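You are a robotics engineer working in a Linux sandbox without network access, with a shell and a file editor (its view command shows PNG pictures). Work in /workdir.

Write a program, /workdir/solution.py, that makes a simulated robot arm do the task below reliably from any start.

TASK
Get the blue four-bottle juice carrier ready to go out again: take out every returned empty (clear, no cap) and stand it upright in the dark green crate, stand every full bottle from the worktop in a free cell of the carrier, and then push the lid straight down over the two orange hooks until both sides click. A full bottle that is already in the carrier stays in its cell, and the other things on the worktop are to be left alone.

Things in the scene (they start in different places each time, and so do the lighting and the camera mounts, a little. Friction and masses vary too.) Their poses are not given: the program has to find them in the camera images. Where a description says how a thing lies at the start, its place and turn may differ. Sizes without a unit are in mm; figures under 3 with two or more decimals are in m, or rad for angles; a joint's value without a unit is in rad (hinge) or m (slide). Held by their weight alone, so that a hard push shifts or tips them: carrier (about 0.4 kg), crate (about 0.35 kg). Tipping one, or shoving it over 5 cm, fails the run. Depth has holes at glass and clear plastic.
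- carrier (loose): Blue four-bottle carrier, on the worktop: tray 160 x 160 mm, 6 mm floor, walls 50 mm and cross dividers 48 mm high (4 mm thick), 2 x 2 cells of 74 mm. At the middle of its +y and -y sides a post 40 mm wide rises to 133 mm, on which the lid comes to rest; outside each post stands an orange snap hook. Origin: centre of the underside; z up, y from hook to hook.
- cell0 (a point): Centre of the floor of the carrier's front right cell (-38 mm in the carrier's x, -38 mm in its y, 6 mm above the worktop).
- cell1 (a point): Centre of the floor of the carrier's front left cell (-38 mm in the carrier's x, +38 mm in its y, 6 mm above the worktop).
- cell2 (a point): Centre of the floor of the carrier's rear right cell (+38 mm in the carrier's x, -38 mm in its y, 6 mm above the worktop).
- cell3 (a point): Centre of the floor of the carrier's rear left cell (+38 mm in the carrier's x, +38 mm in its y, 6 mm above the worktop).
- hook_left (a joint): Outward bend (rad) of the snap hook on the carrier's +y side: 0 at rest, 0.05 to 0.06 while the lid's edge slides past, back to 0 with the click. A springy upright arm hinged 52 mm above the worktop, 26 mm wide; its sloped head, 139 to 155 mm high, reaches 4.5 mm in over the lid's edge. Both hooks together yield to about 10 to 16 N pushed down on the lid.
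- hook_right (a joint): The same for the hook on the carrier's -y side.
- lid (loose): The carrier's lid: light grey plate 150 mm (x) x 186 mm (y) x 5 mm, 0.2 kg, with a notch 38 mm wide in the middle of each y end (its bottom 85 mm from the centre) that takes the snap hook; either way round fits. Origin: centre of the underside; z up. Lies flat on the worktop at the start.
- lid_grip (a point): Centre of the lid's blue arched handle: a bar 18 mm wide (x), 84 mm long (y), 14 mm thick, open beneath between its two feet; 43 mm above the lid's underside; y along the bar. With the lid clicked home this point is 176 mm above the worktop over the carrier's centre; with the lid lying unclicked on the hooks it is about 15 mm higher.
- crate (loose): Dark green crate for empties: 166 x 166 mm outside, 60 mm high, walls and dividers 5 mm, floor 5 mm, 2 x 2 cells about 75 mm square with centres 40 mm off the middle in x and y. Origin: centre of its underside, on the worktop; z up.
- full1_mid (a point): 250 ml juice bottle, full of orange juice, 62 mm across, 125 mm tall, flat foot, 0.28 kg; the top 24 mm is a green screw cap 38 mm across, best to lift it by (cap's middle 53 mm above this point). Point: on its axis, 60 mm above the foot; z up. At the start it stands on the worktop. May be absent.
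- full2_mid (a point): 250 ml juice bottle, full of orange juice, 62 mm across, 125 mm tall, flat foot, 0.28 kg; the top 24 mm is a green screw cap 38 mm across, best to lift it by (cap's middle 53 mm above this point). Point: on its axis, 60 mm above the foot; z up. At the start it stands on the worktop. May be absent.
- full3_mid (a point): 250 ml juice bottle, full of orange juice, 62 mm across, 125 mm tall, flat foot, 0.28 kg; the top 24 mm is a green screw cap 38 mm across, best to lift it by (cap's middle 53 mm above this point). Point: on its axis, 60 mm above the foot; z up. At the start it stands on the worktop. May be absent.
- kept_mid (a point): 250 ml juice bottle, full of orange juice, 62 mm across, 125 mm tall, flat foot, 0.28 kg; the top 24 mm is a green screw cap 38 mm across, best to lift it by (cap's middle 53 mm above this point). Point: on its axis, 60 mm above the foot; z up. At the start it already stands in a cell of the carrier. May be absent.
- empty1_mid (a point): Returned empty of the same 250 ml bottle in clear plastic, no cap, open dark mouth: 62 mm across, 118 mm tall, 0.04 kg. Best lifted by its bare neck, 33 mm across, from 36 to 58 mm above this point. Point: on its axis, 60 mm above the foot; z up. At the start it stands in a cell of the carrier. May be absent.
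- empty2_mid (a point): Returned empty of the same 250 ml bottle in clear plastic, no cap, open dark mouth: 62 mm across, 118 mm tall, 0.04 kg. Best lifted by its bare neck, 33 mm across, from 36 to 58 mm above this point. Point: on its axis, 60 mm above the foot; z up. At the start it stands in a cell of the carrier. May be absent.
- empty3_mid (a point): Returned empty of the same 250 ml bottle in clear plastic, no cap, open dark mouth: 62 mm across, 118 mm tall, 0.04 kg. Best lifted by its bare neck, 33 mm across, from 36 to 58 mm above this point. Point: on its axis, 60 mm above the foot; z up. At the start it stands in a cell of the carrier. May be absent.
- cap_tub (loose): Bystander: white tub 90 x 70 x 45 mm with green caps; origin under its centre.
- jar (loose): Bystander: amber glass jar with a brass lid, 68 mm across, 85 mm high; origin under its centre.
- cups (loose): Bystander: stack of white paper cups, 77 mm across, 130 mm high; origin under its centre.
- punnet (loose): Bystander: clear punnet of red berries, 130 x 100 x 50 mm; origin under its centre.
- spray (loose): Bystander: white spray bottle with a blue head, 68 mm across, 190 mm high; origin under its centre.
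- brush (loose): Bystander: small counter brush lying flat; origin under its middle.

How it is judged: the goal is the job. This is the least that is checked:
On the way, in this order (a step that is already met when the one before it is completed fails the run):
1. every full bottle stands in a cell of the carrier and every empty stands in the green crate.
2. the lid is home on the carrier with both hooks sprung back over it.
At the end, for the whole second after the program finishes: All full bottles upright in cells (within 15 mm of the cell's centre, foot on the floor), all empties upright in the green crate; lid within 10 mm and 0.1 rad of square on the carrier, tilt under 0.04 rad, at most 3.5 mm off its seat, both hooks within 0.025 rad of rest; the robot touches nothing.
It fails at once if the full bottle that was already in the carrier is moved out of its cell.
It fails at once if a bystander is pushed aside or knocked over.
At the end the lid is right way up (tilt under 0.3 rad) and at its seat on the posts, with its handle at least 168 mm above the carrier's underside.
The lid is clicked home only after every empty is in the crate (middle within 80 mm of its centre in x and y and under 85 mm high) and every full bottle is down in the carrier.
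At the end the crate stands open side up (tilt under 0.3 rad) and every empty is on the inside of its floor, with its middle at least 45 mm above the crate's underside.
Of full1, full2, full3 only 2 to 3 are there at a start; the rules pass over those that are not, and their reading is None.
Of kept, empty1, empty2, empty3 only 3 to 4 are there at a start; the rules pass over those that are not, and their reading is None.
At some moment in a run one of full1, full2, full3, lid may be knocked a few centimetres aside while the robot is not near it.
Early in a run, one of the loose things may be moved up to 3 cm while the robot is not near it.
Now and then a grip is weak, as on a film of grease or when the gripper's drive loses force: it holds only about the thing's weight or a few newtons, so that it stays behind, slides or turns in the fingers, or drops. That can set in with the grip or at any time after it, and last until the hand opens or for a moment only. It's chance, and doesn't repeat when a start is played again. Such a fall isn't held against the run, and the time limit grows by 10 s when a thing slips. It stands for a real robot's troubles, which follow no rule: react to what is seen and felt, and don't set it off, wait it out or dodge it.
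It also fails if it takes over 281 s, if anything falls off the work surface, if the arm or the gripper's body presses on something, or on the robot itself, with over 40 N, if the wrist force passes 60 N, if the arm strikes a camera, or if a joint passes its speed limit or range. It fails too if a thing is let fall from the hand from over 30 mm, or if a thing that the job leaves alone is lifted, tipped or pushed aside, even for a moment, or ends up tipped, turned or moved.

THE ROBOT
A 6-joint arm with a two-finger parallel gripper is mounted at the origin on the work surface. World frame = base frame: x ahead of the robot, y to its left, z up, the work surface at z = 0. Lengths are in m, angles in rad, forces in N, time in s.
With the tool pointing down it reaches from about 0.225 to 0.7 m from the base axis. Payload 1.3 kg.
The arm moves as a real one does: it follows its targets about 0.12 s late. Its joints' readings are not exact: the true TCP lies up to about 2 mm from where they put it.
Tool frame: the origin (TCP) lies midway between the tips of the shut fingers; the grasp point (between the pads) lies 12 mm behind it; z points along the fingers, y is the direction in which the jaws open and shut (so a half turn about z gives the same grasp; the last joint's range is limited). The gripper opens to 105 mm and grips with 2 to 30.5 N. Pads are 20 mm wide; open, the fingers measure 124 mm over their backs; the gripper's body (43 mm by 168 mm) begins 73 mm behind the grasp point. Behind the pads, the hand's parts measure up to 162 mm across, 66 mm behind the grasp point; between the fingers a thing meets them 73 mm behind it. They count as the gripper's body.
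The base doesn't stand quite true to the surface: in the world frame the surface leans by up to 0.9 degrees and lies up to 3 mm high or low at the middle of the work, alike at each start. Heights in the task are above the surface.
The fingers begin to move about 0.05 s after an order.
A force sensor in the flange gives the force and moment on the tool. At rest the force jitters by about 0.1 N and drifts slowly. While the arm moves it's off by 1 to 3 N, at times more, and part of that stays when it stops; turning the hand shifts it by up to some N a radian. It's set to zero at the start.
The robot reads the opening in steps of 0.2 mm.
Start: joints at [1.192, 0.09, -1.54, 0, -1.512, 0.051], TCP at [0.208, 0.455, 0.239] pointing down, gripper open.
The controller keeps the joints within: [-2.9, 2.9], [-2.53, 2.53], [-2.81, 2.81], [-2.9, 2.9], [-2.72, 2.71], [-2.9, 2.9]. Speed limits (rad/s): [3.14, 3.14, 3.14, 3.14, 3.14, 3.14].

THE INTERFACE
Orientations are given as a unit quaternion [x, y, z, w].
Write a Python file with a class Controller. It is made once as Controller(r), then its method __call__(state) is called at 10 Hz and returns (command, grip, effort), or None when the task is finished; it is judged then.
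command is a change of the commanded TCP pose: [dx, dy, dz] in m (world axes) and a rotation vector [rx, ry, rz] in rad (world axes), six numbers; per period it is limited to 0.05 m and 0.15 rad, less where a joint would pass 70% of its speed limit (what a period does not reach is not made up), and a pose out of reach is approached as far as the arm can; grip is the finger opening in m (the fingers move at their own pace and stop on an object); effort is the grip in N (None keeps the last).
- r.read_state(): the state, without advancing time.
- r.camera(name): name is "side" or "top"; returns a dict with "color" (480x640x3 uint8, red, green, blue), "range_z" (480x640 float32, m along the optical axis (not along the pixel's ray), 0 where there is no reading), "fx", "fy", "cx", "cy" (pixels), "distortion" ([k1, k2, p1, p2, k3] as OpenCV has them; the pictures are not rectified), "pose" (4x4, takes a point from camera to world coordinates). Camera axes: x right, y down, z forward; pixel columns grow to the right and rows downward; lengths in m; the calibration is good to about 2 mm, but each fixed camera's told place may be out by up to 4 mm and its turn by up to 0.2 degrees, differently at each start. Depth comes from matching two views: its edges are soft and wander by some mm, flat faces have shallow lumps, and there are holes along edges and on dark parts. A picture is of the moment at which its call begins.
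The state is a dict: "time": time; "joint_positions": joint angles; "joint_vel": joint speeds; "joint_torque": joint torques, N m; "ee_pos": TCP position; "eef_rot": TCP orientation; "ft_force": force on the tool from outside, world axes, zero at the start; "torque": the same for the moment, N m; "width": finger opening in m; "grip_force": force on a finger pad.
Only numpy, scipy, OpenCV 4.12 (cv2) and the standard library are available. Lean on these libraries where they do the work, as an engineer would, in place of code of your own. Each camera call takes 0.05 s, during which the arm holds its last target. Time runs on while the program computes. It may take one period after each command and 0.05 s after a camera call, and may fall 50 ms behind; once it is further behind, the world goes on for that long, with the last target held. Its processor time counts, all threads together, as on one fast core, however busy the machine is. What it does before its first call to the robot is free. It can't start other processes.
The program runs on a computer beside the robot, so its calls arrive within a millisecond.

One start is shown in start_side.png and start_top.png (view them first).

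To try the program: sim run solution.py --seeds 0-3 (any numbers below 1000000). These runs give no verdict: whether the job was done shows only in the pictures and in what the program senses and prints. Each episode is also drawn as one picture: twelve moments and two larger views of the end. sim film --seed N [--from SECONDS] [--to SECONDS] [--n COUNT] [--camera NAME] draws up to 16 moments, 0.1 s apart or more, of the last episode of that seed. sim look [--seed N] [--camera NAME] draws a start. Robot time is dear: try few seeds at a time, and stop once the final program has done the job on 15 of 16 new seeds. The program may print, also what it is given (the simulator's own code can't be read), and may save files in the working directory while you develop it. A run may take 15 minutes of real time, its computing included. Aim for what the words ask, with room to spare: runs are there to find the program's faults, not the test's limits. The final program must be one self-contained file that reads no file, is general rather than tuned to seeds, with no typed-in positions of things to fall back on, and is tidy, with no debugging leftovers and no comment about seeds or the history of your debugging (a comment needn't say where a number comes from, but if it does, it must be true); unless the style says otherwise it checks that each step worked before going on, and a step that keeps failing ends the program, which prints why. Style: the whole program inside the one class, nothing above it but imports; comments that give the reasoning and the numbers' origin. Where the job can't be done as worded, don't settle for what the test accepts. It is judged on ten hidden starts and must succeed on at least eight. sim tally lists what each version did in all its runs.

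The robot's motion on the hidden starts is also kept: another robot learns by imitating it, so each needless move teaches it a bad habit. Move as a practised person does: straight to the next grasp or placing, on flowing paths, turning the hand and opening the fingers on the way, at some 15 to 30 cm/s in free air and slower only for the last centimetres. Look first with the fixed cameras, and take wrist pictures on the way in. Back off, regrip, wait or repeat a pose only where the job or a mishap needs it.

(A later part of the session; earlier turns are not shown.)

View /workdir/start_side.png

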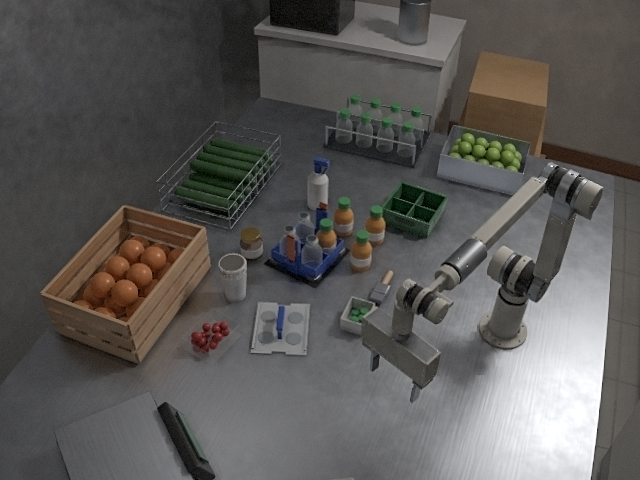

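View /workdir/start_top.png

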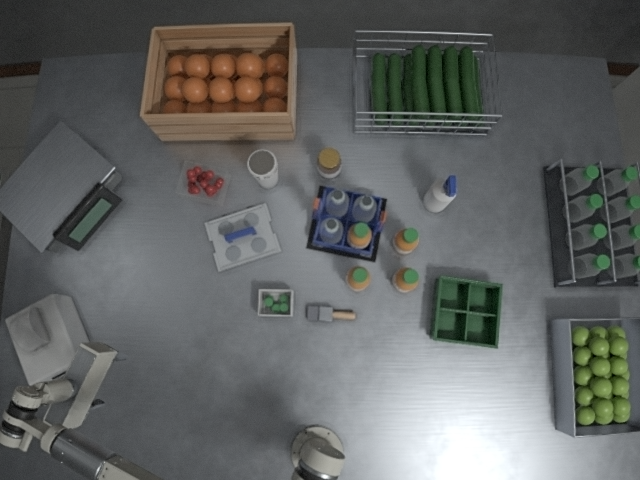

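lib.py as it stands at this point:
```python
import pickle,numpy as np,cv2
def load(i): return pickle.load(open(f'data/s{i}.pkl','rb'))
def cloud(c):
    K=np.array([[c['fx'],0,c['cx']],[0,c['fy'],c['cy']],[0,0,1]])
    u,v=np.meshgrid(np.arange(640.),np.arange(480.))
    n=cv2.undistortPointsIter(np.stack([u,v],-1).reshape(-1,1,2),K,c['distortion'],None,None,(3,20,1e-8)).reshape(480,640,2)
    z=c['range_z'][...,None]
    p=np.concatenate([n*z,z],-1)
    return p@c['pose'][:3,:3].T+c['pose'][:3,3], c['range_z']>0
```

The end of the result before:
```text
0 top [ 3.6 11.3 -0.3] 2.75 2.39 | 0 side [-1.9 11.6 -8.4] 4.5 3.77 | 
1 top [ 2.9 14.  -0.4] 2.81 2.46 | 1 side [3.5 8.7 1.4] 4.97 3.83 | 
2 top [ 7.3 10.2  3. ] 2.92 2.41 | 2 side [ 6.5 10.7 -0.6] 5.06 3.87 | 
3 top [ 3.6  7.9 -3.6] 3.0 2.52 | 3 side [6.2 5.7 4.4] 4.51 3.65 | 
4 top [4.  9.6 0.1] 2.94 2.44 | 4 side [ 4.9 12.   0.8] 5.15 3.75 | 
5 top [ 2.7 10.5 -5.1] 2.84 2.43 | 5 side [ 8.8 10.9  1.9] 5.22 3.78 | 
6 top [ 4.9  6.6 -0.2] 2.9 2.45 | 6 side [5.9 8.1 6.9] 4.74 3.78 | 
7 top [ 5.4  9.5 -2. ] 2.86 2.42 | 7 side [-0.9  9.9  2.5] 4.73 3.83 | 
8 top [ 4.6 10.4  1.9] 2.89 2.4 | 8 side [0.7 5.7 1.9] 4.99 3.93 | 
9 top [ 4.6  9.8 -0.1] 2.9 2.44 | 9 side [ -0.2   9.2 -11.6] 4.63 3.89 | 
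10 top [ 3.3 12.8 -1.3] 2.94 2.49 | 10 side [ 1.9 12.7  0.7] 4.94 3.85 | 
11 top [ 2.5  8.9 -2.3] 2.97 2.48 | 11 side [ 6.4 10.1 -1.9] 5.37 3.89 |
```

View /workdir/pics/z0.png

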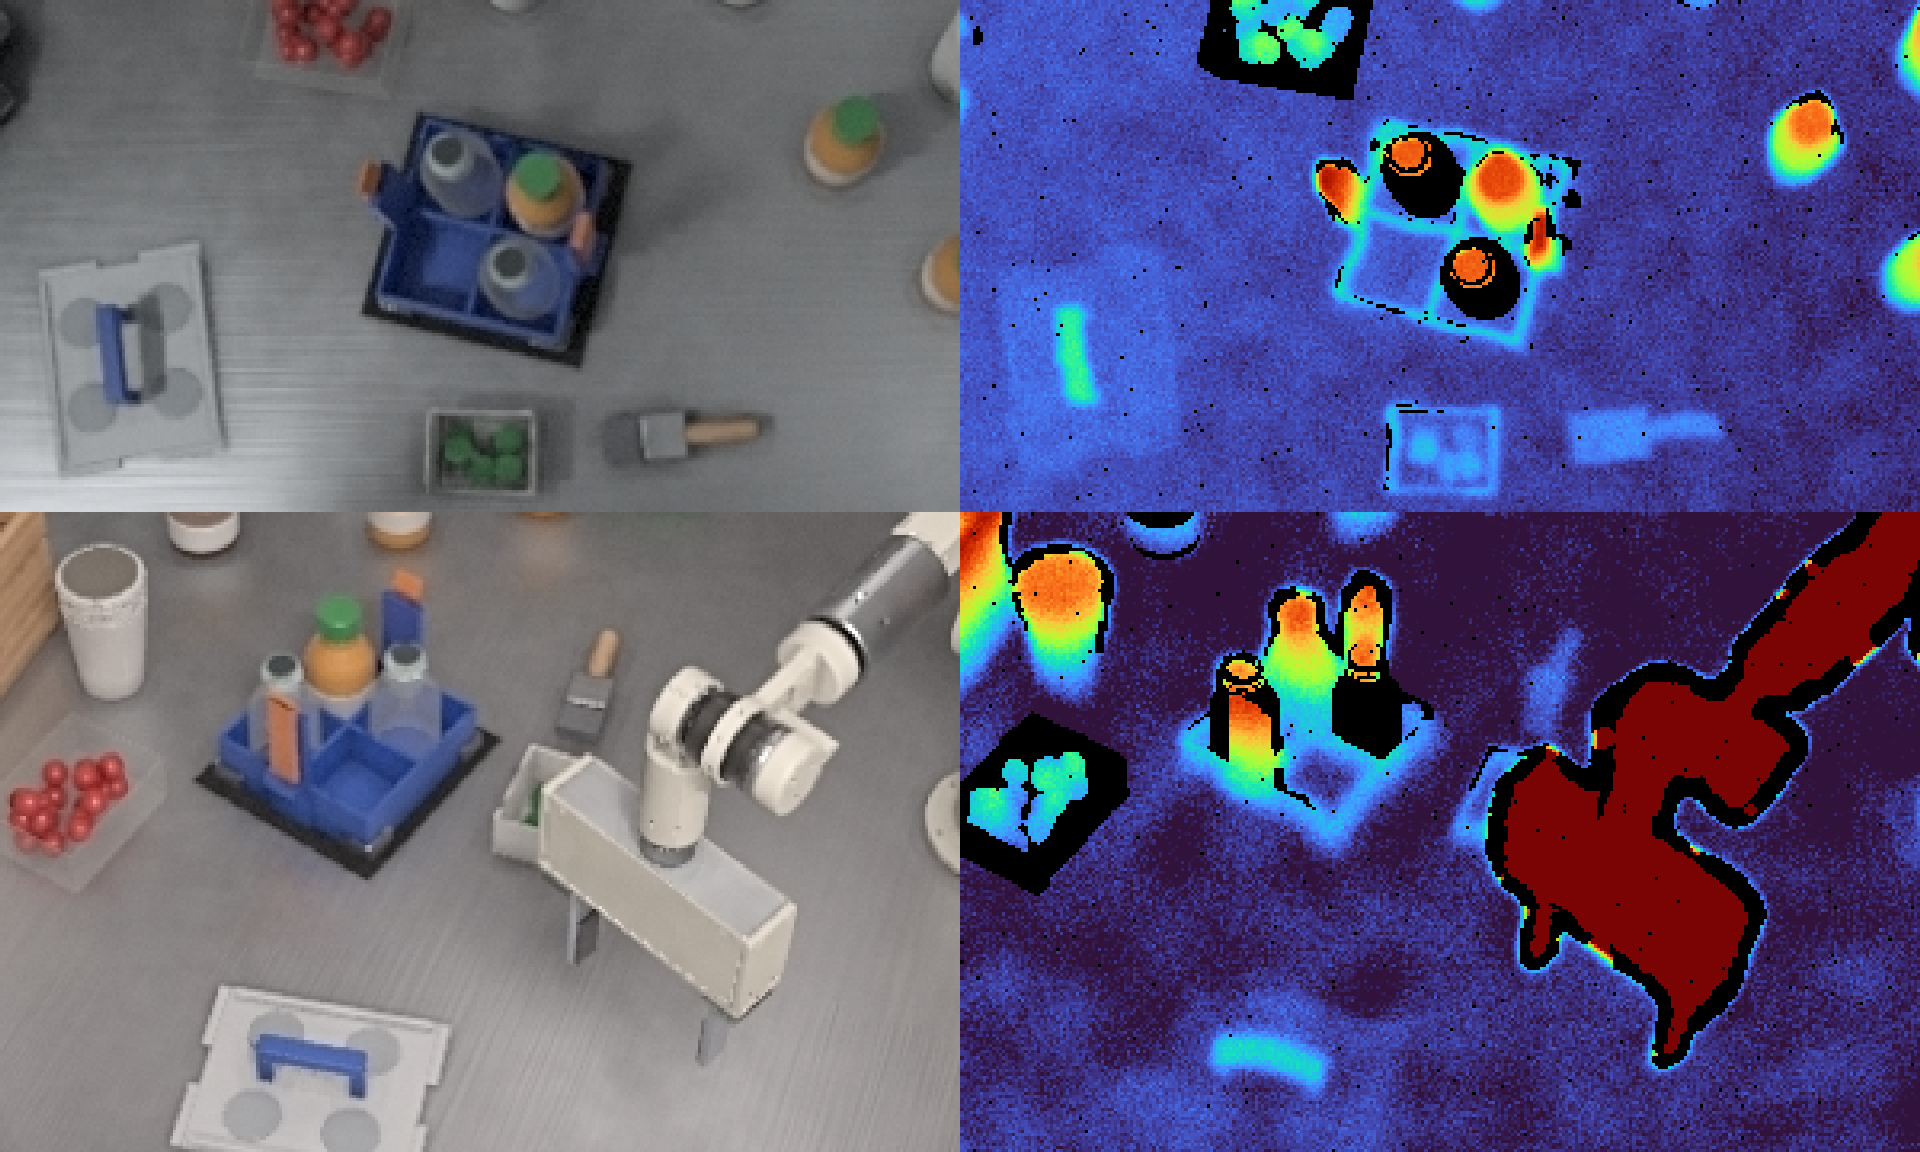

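```bash
cd /workdir; cat > probe.py <<'E'
import numpy as np, pickle, time, os
from scipy.spatial.transform import Rotation as R
class Controller:
    def __init__(s, r):
        s.r=r; s.g=s.run(); s.log=[]; s.pics=[]
    def __call__(s, st):
        s.st=st; s.log.append((st,getattr(s,'p',st['ee_pos']).copy()))
        return next(s.g,None)
    def go(s,p,yaw,T,w):
        p0=s.p.copy();R0=s.R;R1=R.from_euler('z',yaw)*R.from_euler('x',np.pi);rv=(R1*R0.inv()).as_rotvec()
        n=int(T*10)
        for k in range(1,n+1):
            u=k/n;u=u*u*(3-2*u)
            q=p0+(np.array(p)-p0)*u;Rq=R.from_rotvec(rv*u)*R0
            c=np.r_[q-s.p,(Rq*s.R.inv()).as_rotvec()];s.p=q;s.R=Rq
            if k==n//2 and len(s.pics)==3: s.snap()
            yield c,w,30
        for k in range(8): yield np.zeros(6),w,30
        s.snap()
    def snap(s):
        d={}
        for c in('top','side'):
            d['st_'+c]=s.r.read_state(); d[c]=s.r.camera(c)
        s.pics.append(d)
    def run(s):
        s.p=s.st['ee_pos'].copy();s.R=R.from_quat(s.st['eef_rot'])
        s.snap()
        for p,yaw,T,w in(((.42,.3,.23),0,1.5,.06),((.5,.05,.23),0,1.5,.06),((.4,-.3,.23),0,2,.0),((.4,-.3,.23),-1.57,1.5,.105),((.5,.05,.23),-1.3,2,.04),((.5,.05,.2),-1.3,1,.04)):
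            yield from s.go(p,yaw,T,w)
        pickle.dump((s.log,s.pics),open('data/p%d.pkl'%int(s.pics[0]['top']['pose'][0,3]*1e6),'wb'))
E
sim run probe.py --seeds 0-2; cat > v3.py <<'E'
from lib import *
np.set_printoptions(precision=4,suppress=True,linewidth=200)
log,pics=pickle.load(open('data/p338551.pkl','rb'))
for st,p in log[:80]+log[-45:]: print('%.2f'%st['time'],p,((st['ee_pos']-p)*1000).round(1),st['ft_force'].round(2),st['torque'].round(3),round(st['width'],4))
rows=[]
for cam in('top','side'):
  row=[]
  for d in pics:
    c=d[cam];T=np.linalg.inv(c['pose']);q=T[:3,:3]@(d['st_'+cam]['ee_pos']+[0,0,.1])+T[:3,3]
    K=np.array([[c['fx'],0,c['cx']],[0,c['fy'],c['cy']],[0,0,1]])
    uv=cv2.projectPoints(q[None],np.zeros(3),np.zeros(3),K,c['distortion'])[0].ravel()
    row.append(cv2.resize(cv2.getRectSubPix(c['color'][...,::-1].copy(),(150,150),tuple(uv.round())),None,fx=3.2,fy=3.2,interpolation=cv2.INTER_CUBIC))
  rows+= [np.hstack(row[:4]),np.hstack(row[4:8])]
cv2.imwrite('pics/h.png',np.vstack(rows))
E
python3 v3.py
```

View /workdir/pics/h.png

```text
seed 0: ran (16.4 s)
  peaks (forces smoothed over 0.04 s; joint_speed as a share of its limit): {'wrist_N': 1.32, 'joint_speed': 0.48}
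seed 1: ran (16.4 s)
  peaks (forces smoothed over 0.04 s; joint_speed as a share of its limit): {'wrist_N': 1.31, 'joint_speed': 0.48}
seed 2: ran (16.4 s)
  peaks (forces smoothed over 0.04 s; joint_speed as a share of its limit): {'wrist_N': 1.32, 'joint_speed': 0.48}
seed 0 drawn, picture: /workdir/pics/film_15_0.png
seed 1 drawn, picture: /workdir/pics/film_15_1.png
seed 2 drawn, picture: /workdir/pics/film_15_2.png
3 run
0.00 [0.2081 0.4539 0.2372] [0. 0. 0.] [0. 0. 0.] [-0.    -0.001  0.   ] 0.1051
0.20 [0.2108 0.452  0.2371] [-2.6  1.9  0.1] [-0.69  0.36 -0.19] [0.01  0.026 0.004] 0.1
0.30 [0.2184 0.4464 0.2369] [-7.6  6.2  0.3] [-0.88  0.41  0.33] [0.014 0.035 0.013] 0.0804
0.40 [0.2301 0.4379 0.2365] [-11.9   9.8   0.8] [-1.16  0.39  0.79] [0.025 0.019 0.005] 0.0632
0.50 [0.2452 0.4269 0.2359] [-15.5  12.4   1.2] [0.23 0.24 0.56] [-0.001 -0.01   0.   ] 0.0604
0.60 [0.263  0.414  0.2353] [-18.5  14.7   1.4] [-0.26 -0.3  -0.04] [-0.009 -0.031 -0.003] 0.06
0.70 [0.2827 0.3997 0.2347] [-20.7  16.3   1.5] [ 0.2  -0.51  0.06] [-0.017 -0.048 -0.021] 0.06
0.80 [0.3034 0.3846 0.234 ] [-22.1  17.4   1.6] [ 1.39 -0.41 -1.03] [-0.022 -0.077 -0.013] 0.06
0.90 [0.3246 0.3693 0.2332] [-22.8  17.8   2. ] [ 2.1  -2.23 -0.46] [-0.026 -0.106 -0.02 ] 0.06
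1.00 [0.3454 0.3542 0.2325] [-23.2  16.8   2.6] [ 3.92 -1.54 -0.92] [-0.073 -0.114 -0.029] 0.06
1.10 [0.3651 0.3399 0.2319] [-22.8  15.3   2.4] [ 4.37 -2.64 -0.57] [-0.107 -0.147 -0.042] 0.06
1.20 [0.3828 0.327  0.2313] [-21.1  13.9   2.4] [ 6.08 -1.85 -0.72] [-0.129 -0.179 -0.044] 0.06
1.30 [0.398  0.316  0.2307] [-18.4  11.9   2.4] [ 3.45 -4.17 -0.43] [-0.145 -0.173 -0.041] 0.06
1.40 [0.4097 0.3075 0.2304] [-14.9   9.3   2.3] [ 5.49 -2.64 -0.79] [-0.151 -0.2   -0.06 ] 0.06
1.50 [0.4173 0.302  0.2301] [-10.6   6.1   2.1] [ 6.   -3.83 -0.18] [-0.173 -0.198 -0.068] 0.06
1.60 [0.42 0.3  0.23] [-5.1  2.4  1.9] [ 5.86 -4.31  0.01] [-0.178 -0.209 -0.061] 0.06
1.70 [0.42 0.3  0.23] [-1.3  0.4  1.6] [ 5.66 -5.33 -0.3 ] [-0.182 -0.194 -0.068] 0.06
1.80 [0.42 0.3  0.23] [-0.4  0.4  1.4] [ 5.55 -5.03 -0.36] [-0.182 -0.182 -0.064] 0.06
1.90 [0.42 0.3  0.23] [-0.2  0.6  1.3] [ 5.74 -4.91 -0.32] [-0.17  -0.187 -0.054] 0.06
2.00 [0.42 0.3  0.23] [-0.   0.6  1.3] [ 5.71 -5.31 -0.15] [-0.174 -0.185 -0.059] 0.06
2.10 [0.42 0.3  0.23] [0.1 0.7 1.3] [ 5.68 -5.17 -0.34] [-0.186 -0.196 -0.072] 0.06
2.20 [0.42 0.3  0.23] [0.1 0.7 1.3] [ 5.48 -5.08 -0.49] [-0.185 -0.183 -0.059] 0.06
2.30 [0.42 0.3  0.23] [0.1 0.7 1.3] [ 5.51 -4.95 -0.48] [-0.166 -0.2   -0.069] 0.06
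2.40 [0.42 0.3  0.23] [0.2 0.7 1.3] [ 5.62 -4.84 -0.43] [-0.182 -0.181 -0.066] 0.06
2.60 [0.421  0.2968 0.23  ] [-0.6  3.5  1.3] [ 5.43 -5.14 -0.36] [-0.159 -0.184 -0.069] 0.06
2.70 [0.4239 0.2879 0.23  ] [-1.4  9.8  1.3] [ 5.38 -4.2  -0.58] [-0.156 -0.174 -0.057] 0.06
2.80 [0.4283 0.274  0.23  ] [-2.8 15.4  0.4] [ 6.36 -4.74 -1.21] [-0.145 -0.184 -0.059] 0.06
2.90 [0.434  0.2561 0.23  ] [-4.6 19.4  0.3] [ 6.15 -5.53  0.31] [-0.148 -0.191 -0.073] 0.06
3.00 [0.4407 0.2352 0.23  ] [-5.8 22.7  0.6] [ 4.72 -6.84  0.47] [-0.154 -0.186 -0.07 ] 0.06
3.10 [0.4482 0.212  0.23  ] [-6.6 25.2  0.8] [ 6.55 -3.54  0.55] [-0.159 -0.186 -0.066] 0.06
3.20 [0.456  0.1875 0.23  ] [-7.1 26.8  0.9] [ 5.02 -5.8  -0.24] [-0.174 -0.177 -0.064] 0.06
3.30 [0.464  0.1625 0.23  ] [-7.3 27.5  1. ] [ 5.84 -5.8  -0.58] [-0.172 -0.182 -0.045] 0.06
3.40 [0.4718 0.138  0.23  ] [-7.2 27.1  1. ] [ 4.76 -5.97  0.73] [-0.175 -0.182 -0.064] 0.06
3.50 [0.4793 0.1148 0.23  ] [-7.  25.7  1. ] [ 6.58 -4.58 -1.21] [-0.18  -0.187 -0.072] 0.06
3.60 [0.486  0.0939 0.23  ] [-7.3 23.1  1. ] [ 4.78 -5.08 -1.67] [-0.192 -0.184 -0.061] 0.06
3.70 [0.4917 0.076  0.23  ] [-7.2 19.6  1.5] [ 5.56 -6.01  0.39] [-0.196 -0.189 -0.069] 0.06
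3.80 [0.4961 0.0621 0.23  ] [-6.  15.4  1.9] [ 6.22 -5.93  0.6 ] [-0.202 -0.191 -0.06 ] 0.06
3.90 [0.499  0.0532 0.23  ] [-4.2 10.3  1.9] [ 5.97 -6.06 -1.11] [-0.199 -0.195 -0.07 ] 0.06
4.00 [0.5  0.05 0.23] [-1.8  4.4  1.8] [ 4.88 -4.9  -0.19] [-0.199 -0.18  -0.071] 0.06
4.10 [0.5  0.05 0.23] [-0.2  0.8  1.5] [ 5.76 -5.51 -0.09] [-0.195 -0.191 -0.072] 0.06
4.20 [0.5  0.05 0.23] [0.1 0.5 1.4] [ 5.73 -4.96  0.09] [-0.163 -0.189 -0.066] 0.06
4.30 [0.5  0.05 0.23] [0.2 0.5 1.3] [ 5.77 -5.    0.01] [-0.168 -0.206 -0.07 ] 0.06
4.40 [0.5  0.05 0.23] [0.2 0.6 1.3] [ 5.48 -4.94 -0.  ] [-0.17  -0.191 -0.057] 0.06
4.50 [0.5  0.05 0.23] [0.3 0.6 1.3] [ 5.85 -5.02 -0.1 ] [-0.168 -0.192 -0.068] 0.06
4.60 [0.5  0.05 0.23] [0.3 0.6 1.3] [ 5.82 -4.91 -0.21] [-0.183 -0.188 -0.062] 0.06
4.70 [0.5  0.05 0.23] [0.3 0.7 1.3] [ 5.57 -4.87 -0.11] [-0.17  -0.189 -0.064] 0.06
4.80 [0.5  0.05 0.23] [0.3 0.7 1.3] [ 5.81 -4.95 -0.27] [-0.177 -0.191 -0.07 ] 0.06
5.00 [0.4993 0.0475 0.23  ] [1.  3.  1.3] [ 5.73 -5.02 -0.05] [-0.169 -0.179 -0.069] 0.055
5.10 [0.4972 0.0402 0.23  ] [3.3 8.  1.3] [ 5.05 -4.69 -0.57] [-0.147 -0.189 -0.07 ] 0.0353
5.20 [0.4939 0.0287 0.23  ] [ 4.9 12.5  0.5] [ 5.87 -5.86 -0.89] [-0.162 -0.19  -0.076] 0.0129
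5.30 [0.4896 0.0136 0.23  ] [ 5.4 16.2  0.4] [ 6.67 -5.28 -0.75] [-0.145 -0.205 -0.061] 0.0017
5.40 [ 0.4844 -0.0047  0.23  ] [ 6.  19.4  0.8] [ 4.9  -4.   -1.58] [-0.158 -0.203 -0.07 ] 0.0004
5.50 [ 0.4784 -0.0256  0.23  ] [ 6.8 22.2  1. ] [ 4.67 -5.79  0.06] [-0.156 -0.198 -0.071] 0.0004
5.60 [ 0.4718 -0.0486  0.23  ] [ 7.5 24.6  1.1] [ 5.45 -4.67  0.65] [-0.153 -0.189 -0.069] 0.0004
5.70 [ 0.4648 -0.0732  0.23  ] [ 8.  26.5  1.2] [ 5.83 -5.48  0.85] [-0.184 -0.208 -0.071] 0.0004
5.80 [ 0.4575 -0.0988  0.23  ] [ 8.4 27.8  1.2] [ 6.59 -5.38  0.43] [-0.16  -0.186 -0.065] 0.0004
6.00 [ 0.45  -0.125  0.23 ] [ 6.8 22.9  1.3] [ 7.3  -3.01  0.8 ] [-0.077 -0.222 -0.07 ] 0.0004
6.10 [ 0.4425 -0.1512  0.23  ] [ 8.7 28.8  1.3] [ 6.39 -3.9   0.77] [-0.145 -0.203 -0.058] 0.0004
6.20 [ 0.4352 -0.1768  0.23  ] [ 8.3 29.1  1.3] [ 5.53 -5.34  0.68] [-0.179 -0.219 -0.068] 0.0004
6.30 [ 0.4282 -0.2014  0.23  ] [ 6.7 28.4  1.5] [ 4.07 -6.75  0.16] [-0.172 -0.167 -0.07 ] 0.0004
6.40 [ 0.4216 -0.2244  0.23  ] [ 5.9 27.   1.9] [ 5.23 -5.14 -0.98] [-0.185 -0.186 -0.07 ] 0.0004
6.50 [ 0.4156 -0.2453  0.23  ] [ 5.3 24.8  2.1] [ 3.92 -5.7  -0.71] [-0.189 -0.175 -0.064] 0.0004
6.60 [ 0.4104 -0.2636  0.23  ] [ 4.5 22.1  2.1] [ 5.06 -6.11 -0.37] [-0.192 -0.195 -0.067] 0.0004
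6.70 [ 0.4061 -0.2787  0.23  ] [ 3.7 18.7  2.1] [ 7.57 -5.5   0.93] [-0.184 -0.185 -0.075] 0.0004
6.80 [ 0.4028 -0.2902  0.23  ] [ 2.7 14.7  2.1] [ 5.14 -5.75 -0.31] [-0.185 -0.183 -0.06 ] 0.0004
6.90 [ 0.4007 -0.2975  0.23  ] [ 1.8 10.1  2. ] [ 5.04 -5.57  1.75] [-0.19  -0.202 -0.068] 0.0004
7.00 [ 0.4  -0.3   0.23] [0.8 4.8 1.7] [ 5.53 -5.2   0.1 ] [-0.203 -0.177 -0.064] 0.0004
7.10 [ 0.4  -0.3   0.23] [0.2 1.5 1.4] [ 5.66 -4.9   0.27] [-0.182 -0.194 -0.057] 0.0004
7.20 [ 0.4  -0.3   0.23] [0.2 1.  1.3] [ 5.64 -4.76 -0.01] [-0.17  -0.195 -0.065] 0.0004
7.30 [ 0.4  -0.3   0.23] [0.3 0.9 1.3] [ 5.77 -4.86 -0.02] [-0.17  -0.198 -0.062] 0.0004
7.40 [ 0.4  -0.3   0.23] [0.3 0.9 1.3] [ 5.74 -5.02  0.14] [-0.177 -0.193 -0.079] 0.0004
7.50 [ 0.4  -0.3   0.23] [0.4 0.8 1.3] [ 5.82 -5.17  0.06] [-0.17  -0.2   -0.069] 0.0004
7.60 [ 0.4  -0.3   0.23] [0.4 0.8 1.3] [ 5.74 -5.02  0.05] [-0.176 -0.183 -0.074] 0.0004
7.70 [ 0.4  -0.3   0.23] [0.4 0.8 1.3] [ 5.74 -4.99 -0.02] [-0.176 -0.193 -0.063] 0.0004
7.80 [ 0.4  -0.3   0.23] [0.3 0.7 1.3] [ 6.05 -4.73 -0.09] [-0.164 -0.194 -0.063] 0.0004
8.00 [ 0.4  -0.3   0.23] [0.3 0.6 1.3] [ 5.67 -4.92  0.01] [-0.164 -0.206 -0.064] 0.0054
8.10 [ 0.4  -0.3   0.23] [0.3 0.6 1.3] [ 6.11 -4.82  0.4 ] [-0.176 -0.203 -0.061] 0.0252
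8.20 [ 0.4  -0.3   0.23] [0.3 0.6 1.3] [ 5.21 -5.38  0.23] [-0.195 -0.195 -0.07 ] 0.0477
8.30 [ 0.4  -0.3   0.23] [0.3 0.6 1.3] [ 6.5  -6.66  0.1 ] [-0.206 -0.191 -0.067] 0.0703
8.40 [ 0.4  -0.3   0.23] [0.3 0.6 1.3] [ 5.82 -7.43  0.92] [-0.244 -0.189 -0.073] 0.0931
10.50 [ 0.4028 -0.2902  0.23  ] [-0.7 -6.8  1.2] [  0.52 -14.72   0.8 ] [-0.506 -0.011 -0.137] 0.0802
10.60 [ 0.4061 -0.2787  0.23  ] [ -1.8 -11.6   0.6] [  1.08 -15.19   0.23] [-0.517 -0.003 -0.12 ] 0.0578
10.70 [ 0.4104 -0.2636  0.23  ] [ -3.4 -15.2   0.5] [  1.73 -15.31   1.35] [-0.513 -0.021 -0.131] 0.0424
10.80 [ 0.4156 -0.2453  0.23  ] [ -4.8 -18.2   0.8] [ -0.83 -16.2    0.34] [-0.499 -0.02  -0.122] 0.0404
10.90 [ 0.4216 -0.2244  0.23  ] [ -5.6 -21.1   1.1] [  1.8  -15.38  -0.34] [-0.491 -0.02  -0.131] 0.04
11.00 [ 0.4282 -0.2014  0.23  ] [ -6.3 -23.5   1.1] [  1.12 -14.81  -0.77] [-0.483 -0.02  -0.124] 0.04
11.10 [ 0.4352 -0.1768  0.23  ] [ -6.8 -25.4   1.2] [  0.99 -15.93  -0.7 ] [-0.496 -0.031 -0.13 ] 0.04
11.20 [ 0.4425 -0.1512  0.23  ] [ -7.2 -26.6   1.2] [ -0.6  -12.8   -1.04] [-0.486 -0.03  -0.132] 0.04
11.30 [ 0.45  -0.125  0.23 ] [ -7.4 -27.3   1.3] [  0.18 -15.45   0.82] [-0.477 -0.038 -0.132] 0.04
11.40 [ 0.4575 -0.0988  0.23  ] [ -7.4 -27.5   1.4] [  1.6  -15.02  -0.9 ] [-0.479 -0.055 -0.126] 0.04
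11.50 [ 0.4648 -0.0732  0.23  ] [ -8.2 -26.9   1.4] [  1.59 -14.52  -3.1 ] [-0.473 -0.057 -0.137] 0.04
11.60 [ 0.4718 -0.0486  0.23  ] [ -9.1 -25.8   1.7] [  0.75 -14.     0.14] [-0.47  -0.045 -0.132] 0.04
11.70 [ 0.4784 -0.0256  0.23  ] [ -8.8 -24.3   2.1] [  1.08 -14.95   0.72] [-0.467 -0.065 -0.138] 0.04
11.80 [ 0.4844 -0.0047  0.23  ] [ -8.2 -22.1   2.2] [  1.43 -13.74   0.52] [-0.457 -0.059 -0.132] 0.04
11.90 [0.4896 0.0136 0.23  ] [ -7.4 -19.4   2.2] [  2.84 -14.38  -0.15] [-0.452 -0.087 -0.136] 0.04
12.00 [0.4939 0.0287 0.23  ] [ -6.3 -16.1   2.2] [  2.59 -14.54  -0.96] [-0.466 -0.073 -0.145] 0.04
12.10 [0.4972 0.0402 0.23  ] [ -5.1 -12.2   2.2] [  2.14 -13.45  -0.69] [-0.439 -0.061 -0.134] 0.04
12.20 [0.4993 0.0475 0.23  ] [-3.4 -7.8  2. ] [  2.5  -14.     0.98] [-0.437 -0.064 -0.132] 0.04
12.30 [0.5  0.05 0.23] [-1.5 -3.   1.7] [  1.93 -12.88  -0.35] [-0.428 -0.084 -0.137] 0.04
12.40 [0.5  0.05 0.23] [-0.3  0.   1.3] [  1.67 -13.15  -0.11] [-0.452 -0.062 -0.127] 0.04
12.50 [0.5  0.05 0.23] [0.  0.4 1.3] [  2.38 -13.48   0.14] [-0.462 -0.073 -0.13 ] 0.04
12.60 [0.5  0.05 0.23] [0.1 0.4 1.3] [  2.59 -13.51   0.13] [-0.461 -0.08  -0.127] 0.04
12.70 [0.5  0.05 0.23] [0.2 0.4 1.3] [  2.4  -13.45  -0.05] [-0.456 -0.091 -0.131] 0.04
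12.80 [0.5  0.05 0.23] [0.2 0.4 1.3] [  2.28 -13.3    0.15] [-0.45  -0.083 -0.115] 0.04
12.90 [0.5  0.05 0.23] [0.3 0.4 1.3] [  2.37 -13.26   0.17] [-0.446 -0.096 -0.121] 0.04
13.00 [0.5  0.05 0.23] [0.3 0.4 1.3] [  2.4  -13.53  -0.07] [-0.463 -0.075 -0.135] 0.04
13.10 [0.5  0.05 0.23] [0.3 0.4 1.3] [  2.36 -13.46  -0.19] [-0.46  -0.085 -0.121] 0.04
13.30 [0.5    0.05   0.2292] [0.3 0.4 2.1] [  2.32 -13.68  -0.3 ] [-0.461 -0.078 -0.136] 0.04
13.40 [0.5    0.05   0.2269] [0.4 0.5 4.3] [  2.05 -13.5    0.03] [-0.45  -0.061 -0.127] 0.04
13.50 [0.5    0.05   0.2235] [1.6 0.8 7.1] [  1.97 -13.15   0.27] [-0.439 -0.083 -0.121] 0.04
13.60 [0.5    0.05   0.2194] [1.5 0.8 7.6] [  2.18 -13.38  -0.28] [-0.456 -0.086 -0.129] 0.04
13.70 [0.5   0.05  0.215] [0.9 0.7 7.1] [  2.38 -13.54   0.03] [-0.463 -0.086 -0.137] 0.04
13.80 [0.5    0.05   0.2106] [0.6 0.7 6.5] [  1.85 -14.19   0.83] [-0.454 -0.084 -0.124] 0.04
13.90 [0.5    0.05   0.2065] [0.4 0.6 5.9] [  1.61 -13.59   0.5 ] [-0.429 -0.063 -0.13 ] 0.04
14.00 [0.5    0.05   0.2031] [0.3 0.6 5.1] [  2.1  -12.83   0.87] [-0.458 -0.088 -0.125] 0.04
14.10 [0.5    0.05   0.2008] [0.2 0.6 4. ] [  1.91 -13.01   0.95] [-0.439 -0.078 -0.132] 0.04
14.20 [0.5  0.05 0.2 ] [0.2 0.6 2.5] [  2.34 -13.24   0.16] [-0.448 -0.077 -0.131] 0.04
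14.30 [0.5  0.05 0.2 ] [0.2 0.6 1.5] [  2.28 -13.17   0.27] [-0.453 -0.071 -0.13 ] 0.04
14.40 [0.5  0.05 0.2 ] [0.3 0.6 1.4] [  2.37 -13.53   0.1 ] [-0.453 -0.086 -0.132] 0.04
14.50 [0.5  0.05 0.2 ] [0.3 0.6 1.4] [  2.15 -13.28   0.25] [-0.46  -0.084 -0.121] 0.04
14.60 [0.5  0.05 0.2 ] [0.3 0.6 1.4] [  2.26 -13.19   0.41] [-0.447 -0.083 -0.135] 0.04
14.70 [0.5  0.05 0.2 ] [0.3 0.6 1.4] [  2.27 -13.63   0.5 ] [-0.45  -0.08  -0.134] 0.04
14.80 [0.5  0.05 0.2 ] [0.3 0.6 1.4] [  2.1  -13.58   0.15] [-0.455 -0.081 -0.132] 0.04
14.90 [0.5  0.05 0.2 ] [0.3 0.6 1.4] [  2.   -13.55   0.31] [-0.44  -0.08  -0.132] 0.04
15.00 [0.5  0.05 0.2 ] [0.3 0.6 1.4] [  2.1  -13.51   0.17] [-0.443 -0.073 -0.127] 0.04
```

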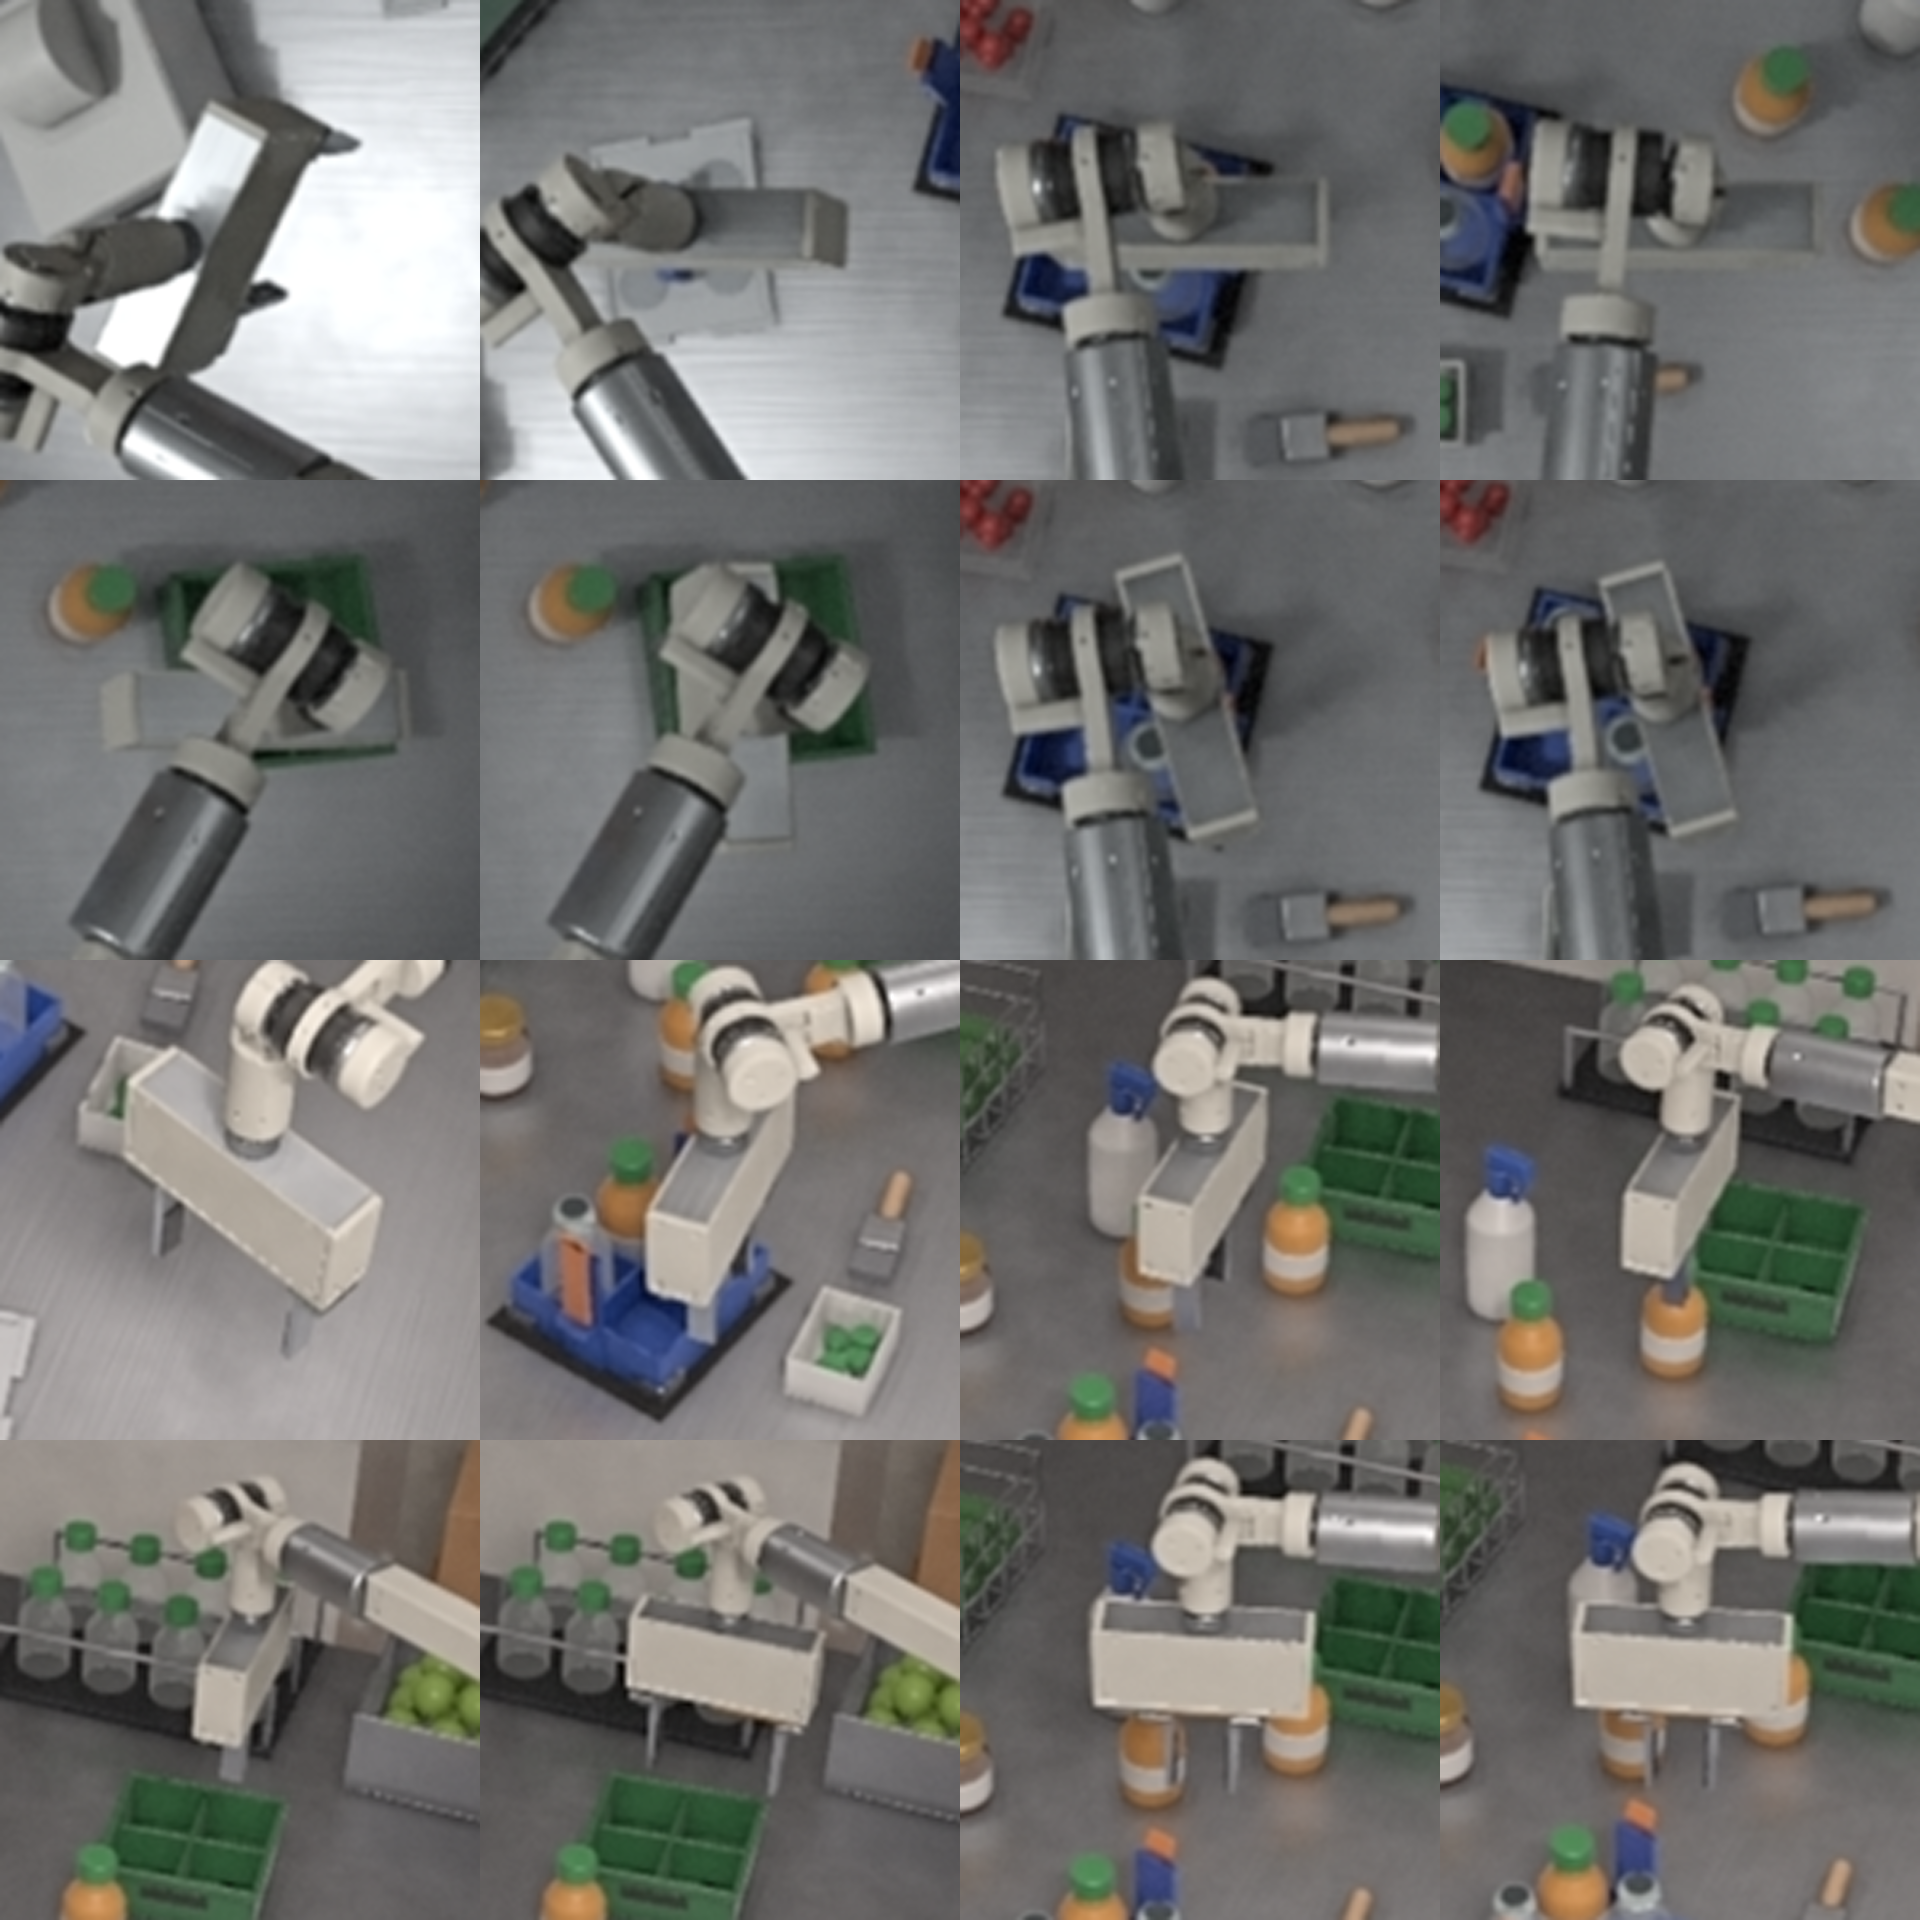

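```bash
cd /workdir; cat > v4.py <<'E'
from lib import *
rows=[];row=[]
for i in range(12):
  d=load(i);c=d['top0'];P,ok=cloud(c);im=c['color'].astype(float)
  bl=(im[...,2]>1.5*im[...,0]+8)&(P[...,2]<.07)
  n,l,st,ce=cv2.connectedComponentsWithStats(cv2.morphologyEx(bl.astype(np.uint8),cv2.MORPH_CLOSE,np.ones((5,5))))
  o=np.argsort(-st[1:,4])+1
  u,v=ce[o[0]].astype(int);sl=np.s_[v-48:v+42,u-45:u+45]
  h=cv2.applyColorMap(np.clip((P[...,2]+.01)/.17*255,0,255).astype(np.uint8),cv2.COLORMAP_TURBO);h[~ok]=0
  u,v=ce[o[1]].astype(int);s2=np.s_[v-45:v+45,u-45:u+45]
  row+=[cv2.resize(x,(330,330),interpolation=cv2.INTER_NEAREST) for x in(c['color'][sl][...,::-1],h[sl],c['color'][s2][...,::-1])]
  if i%2: rows.append(np.hstack(row));row=[]
cv2.imwrite('pics/z.png',np.vstack(rows))
E
python3 v4.py
```

View /workdir/pics/z.png

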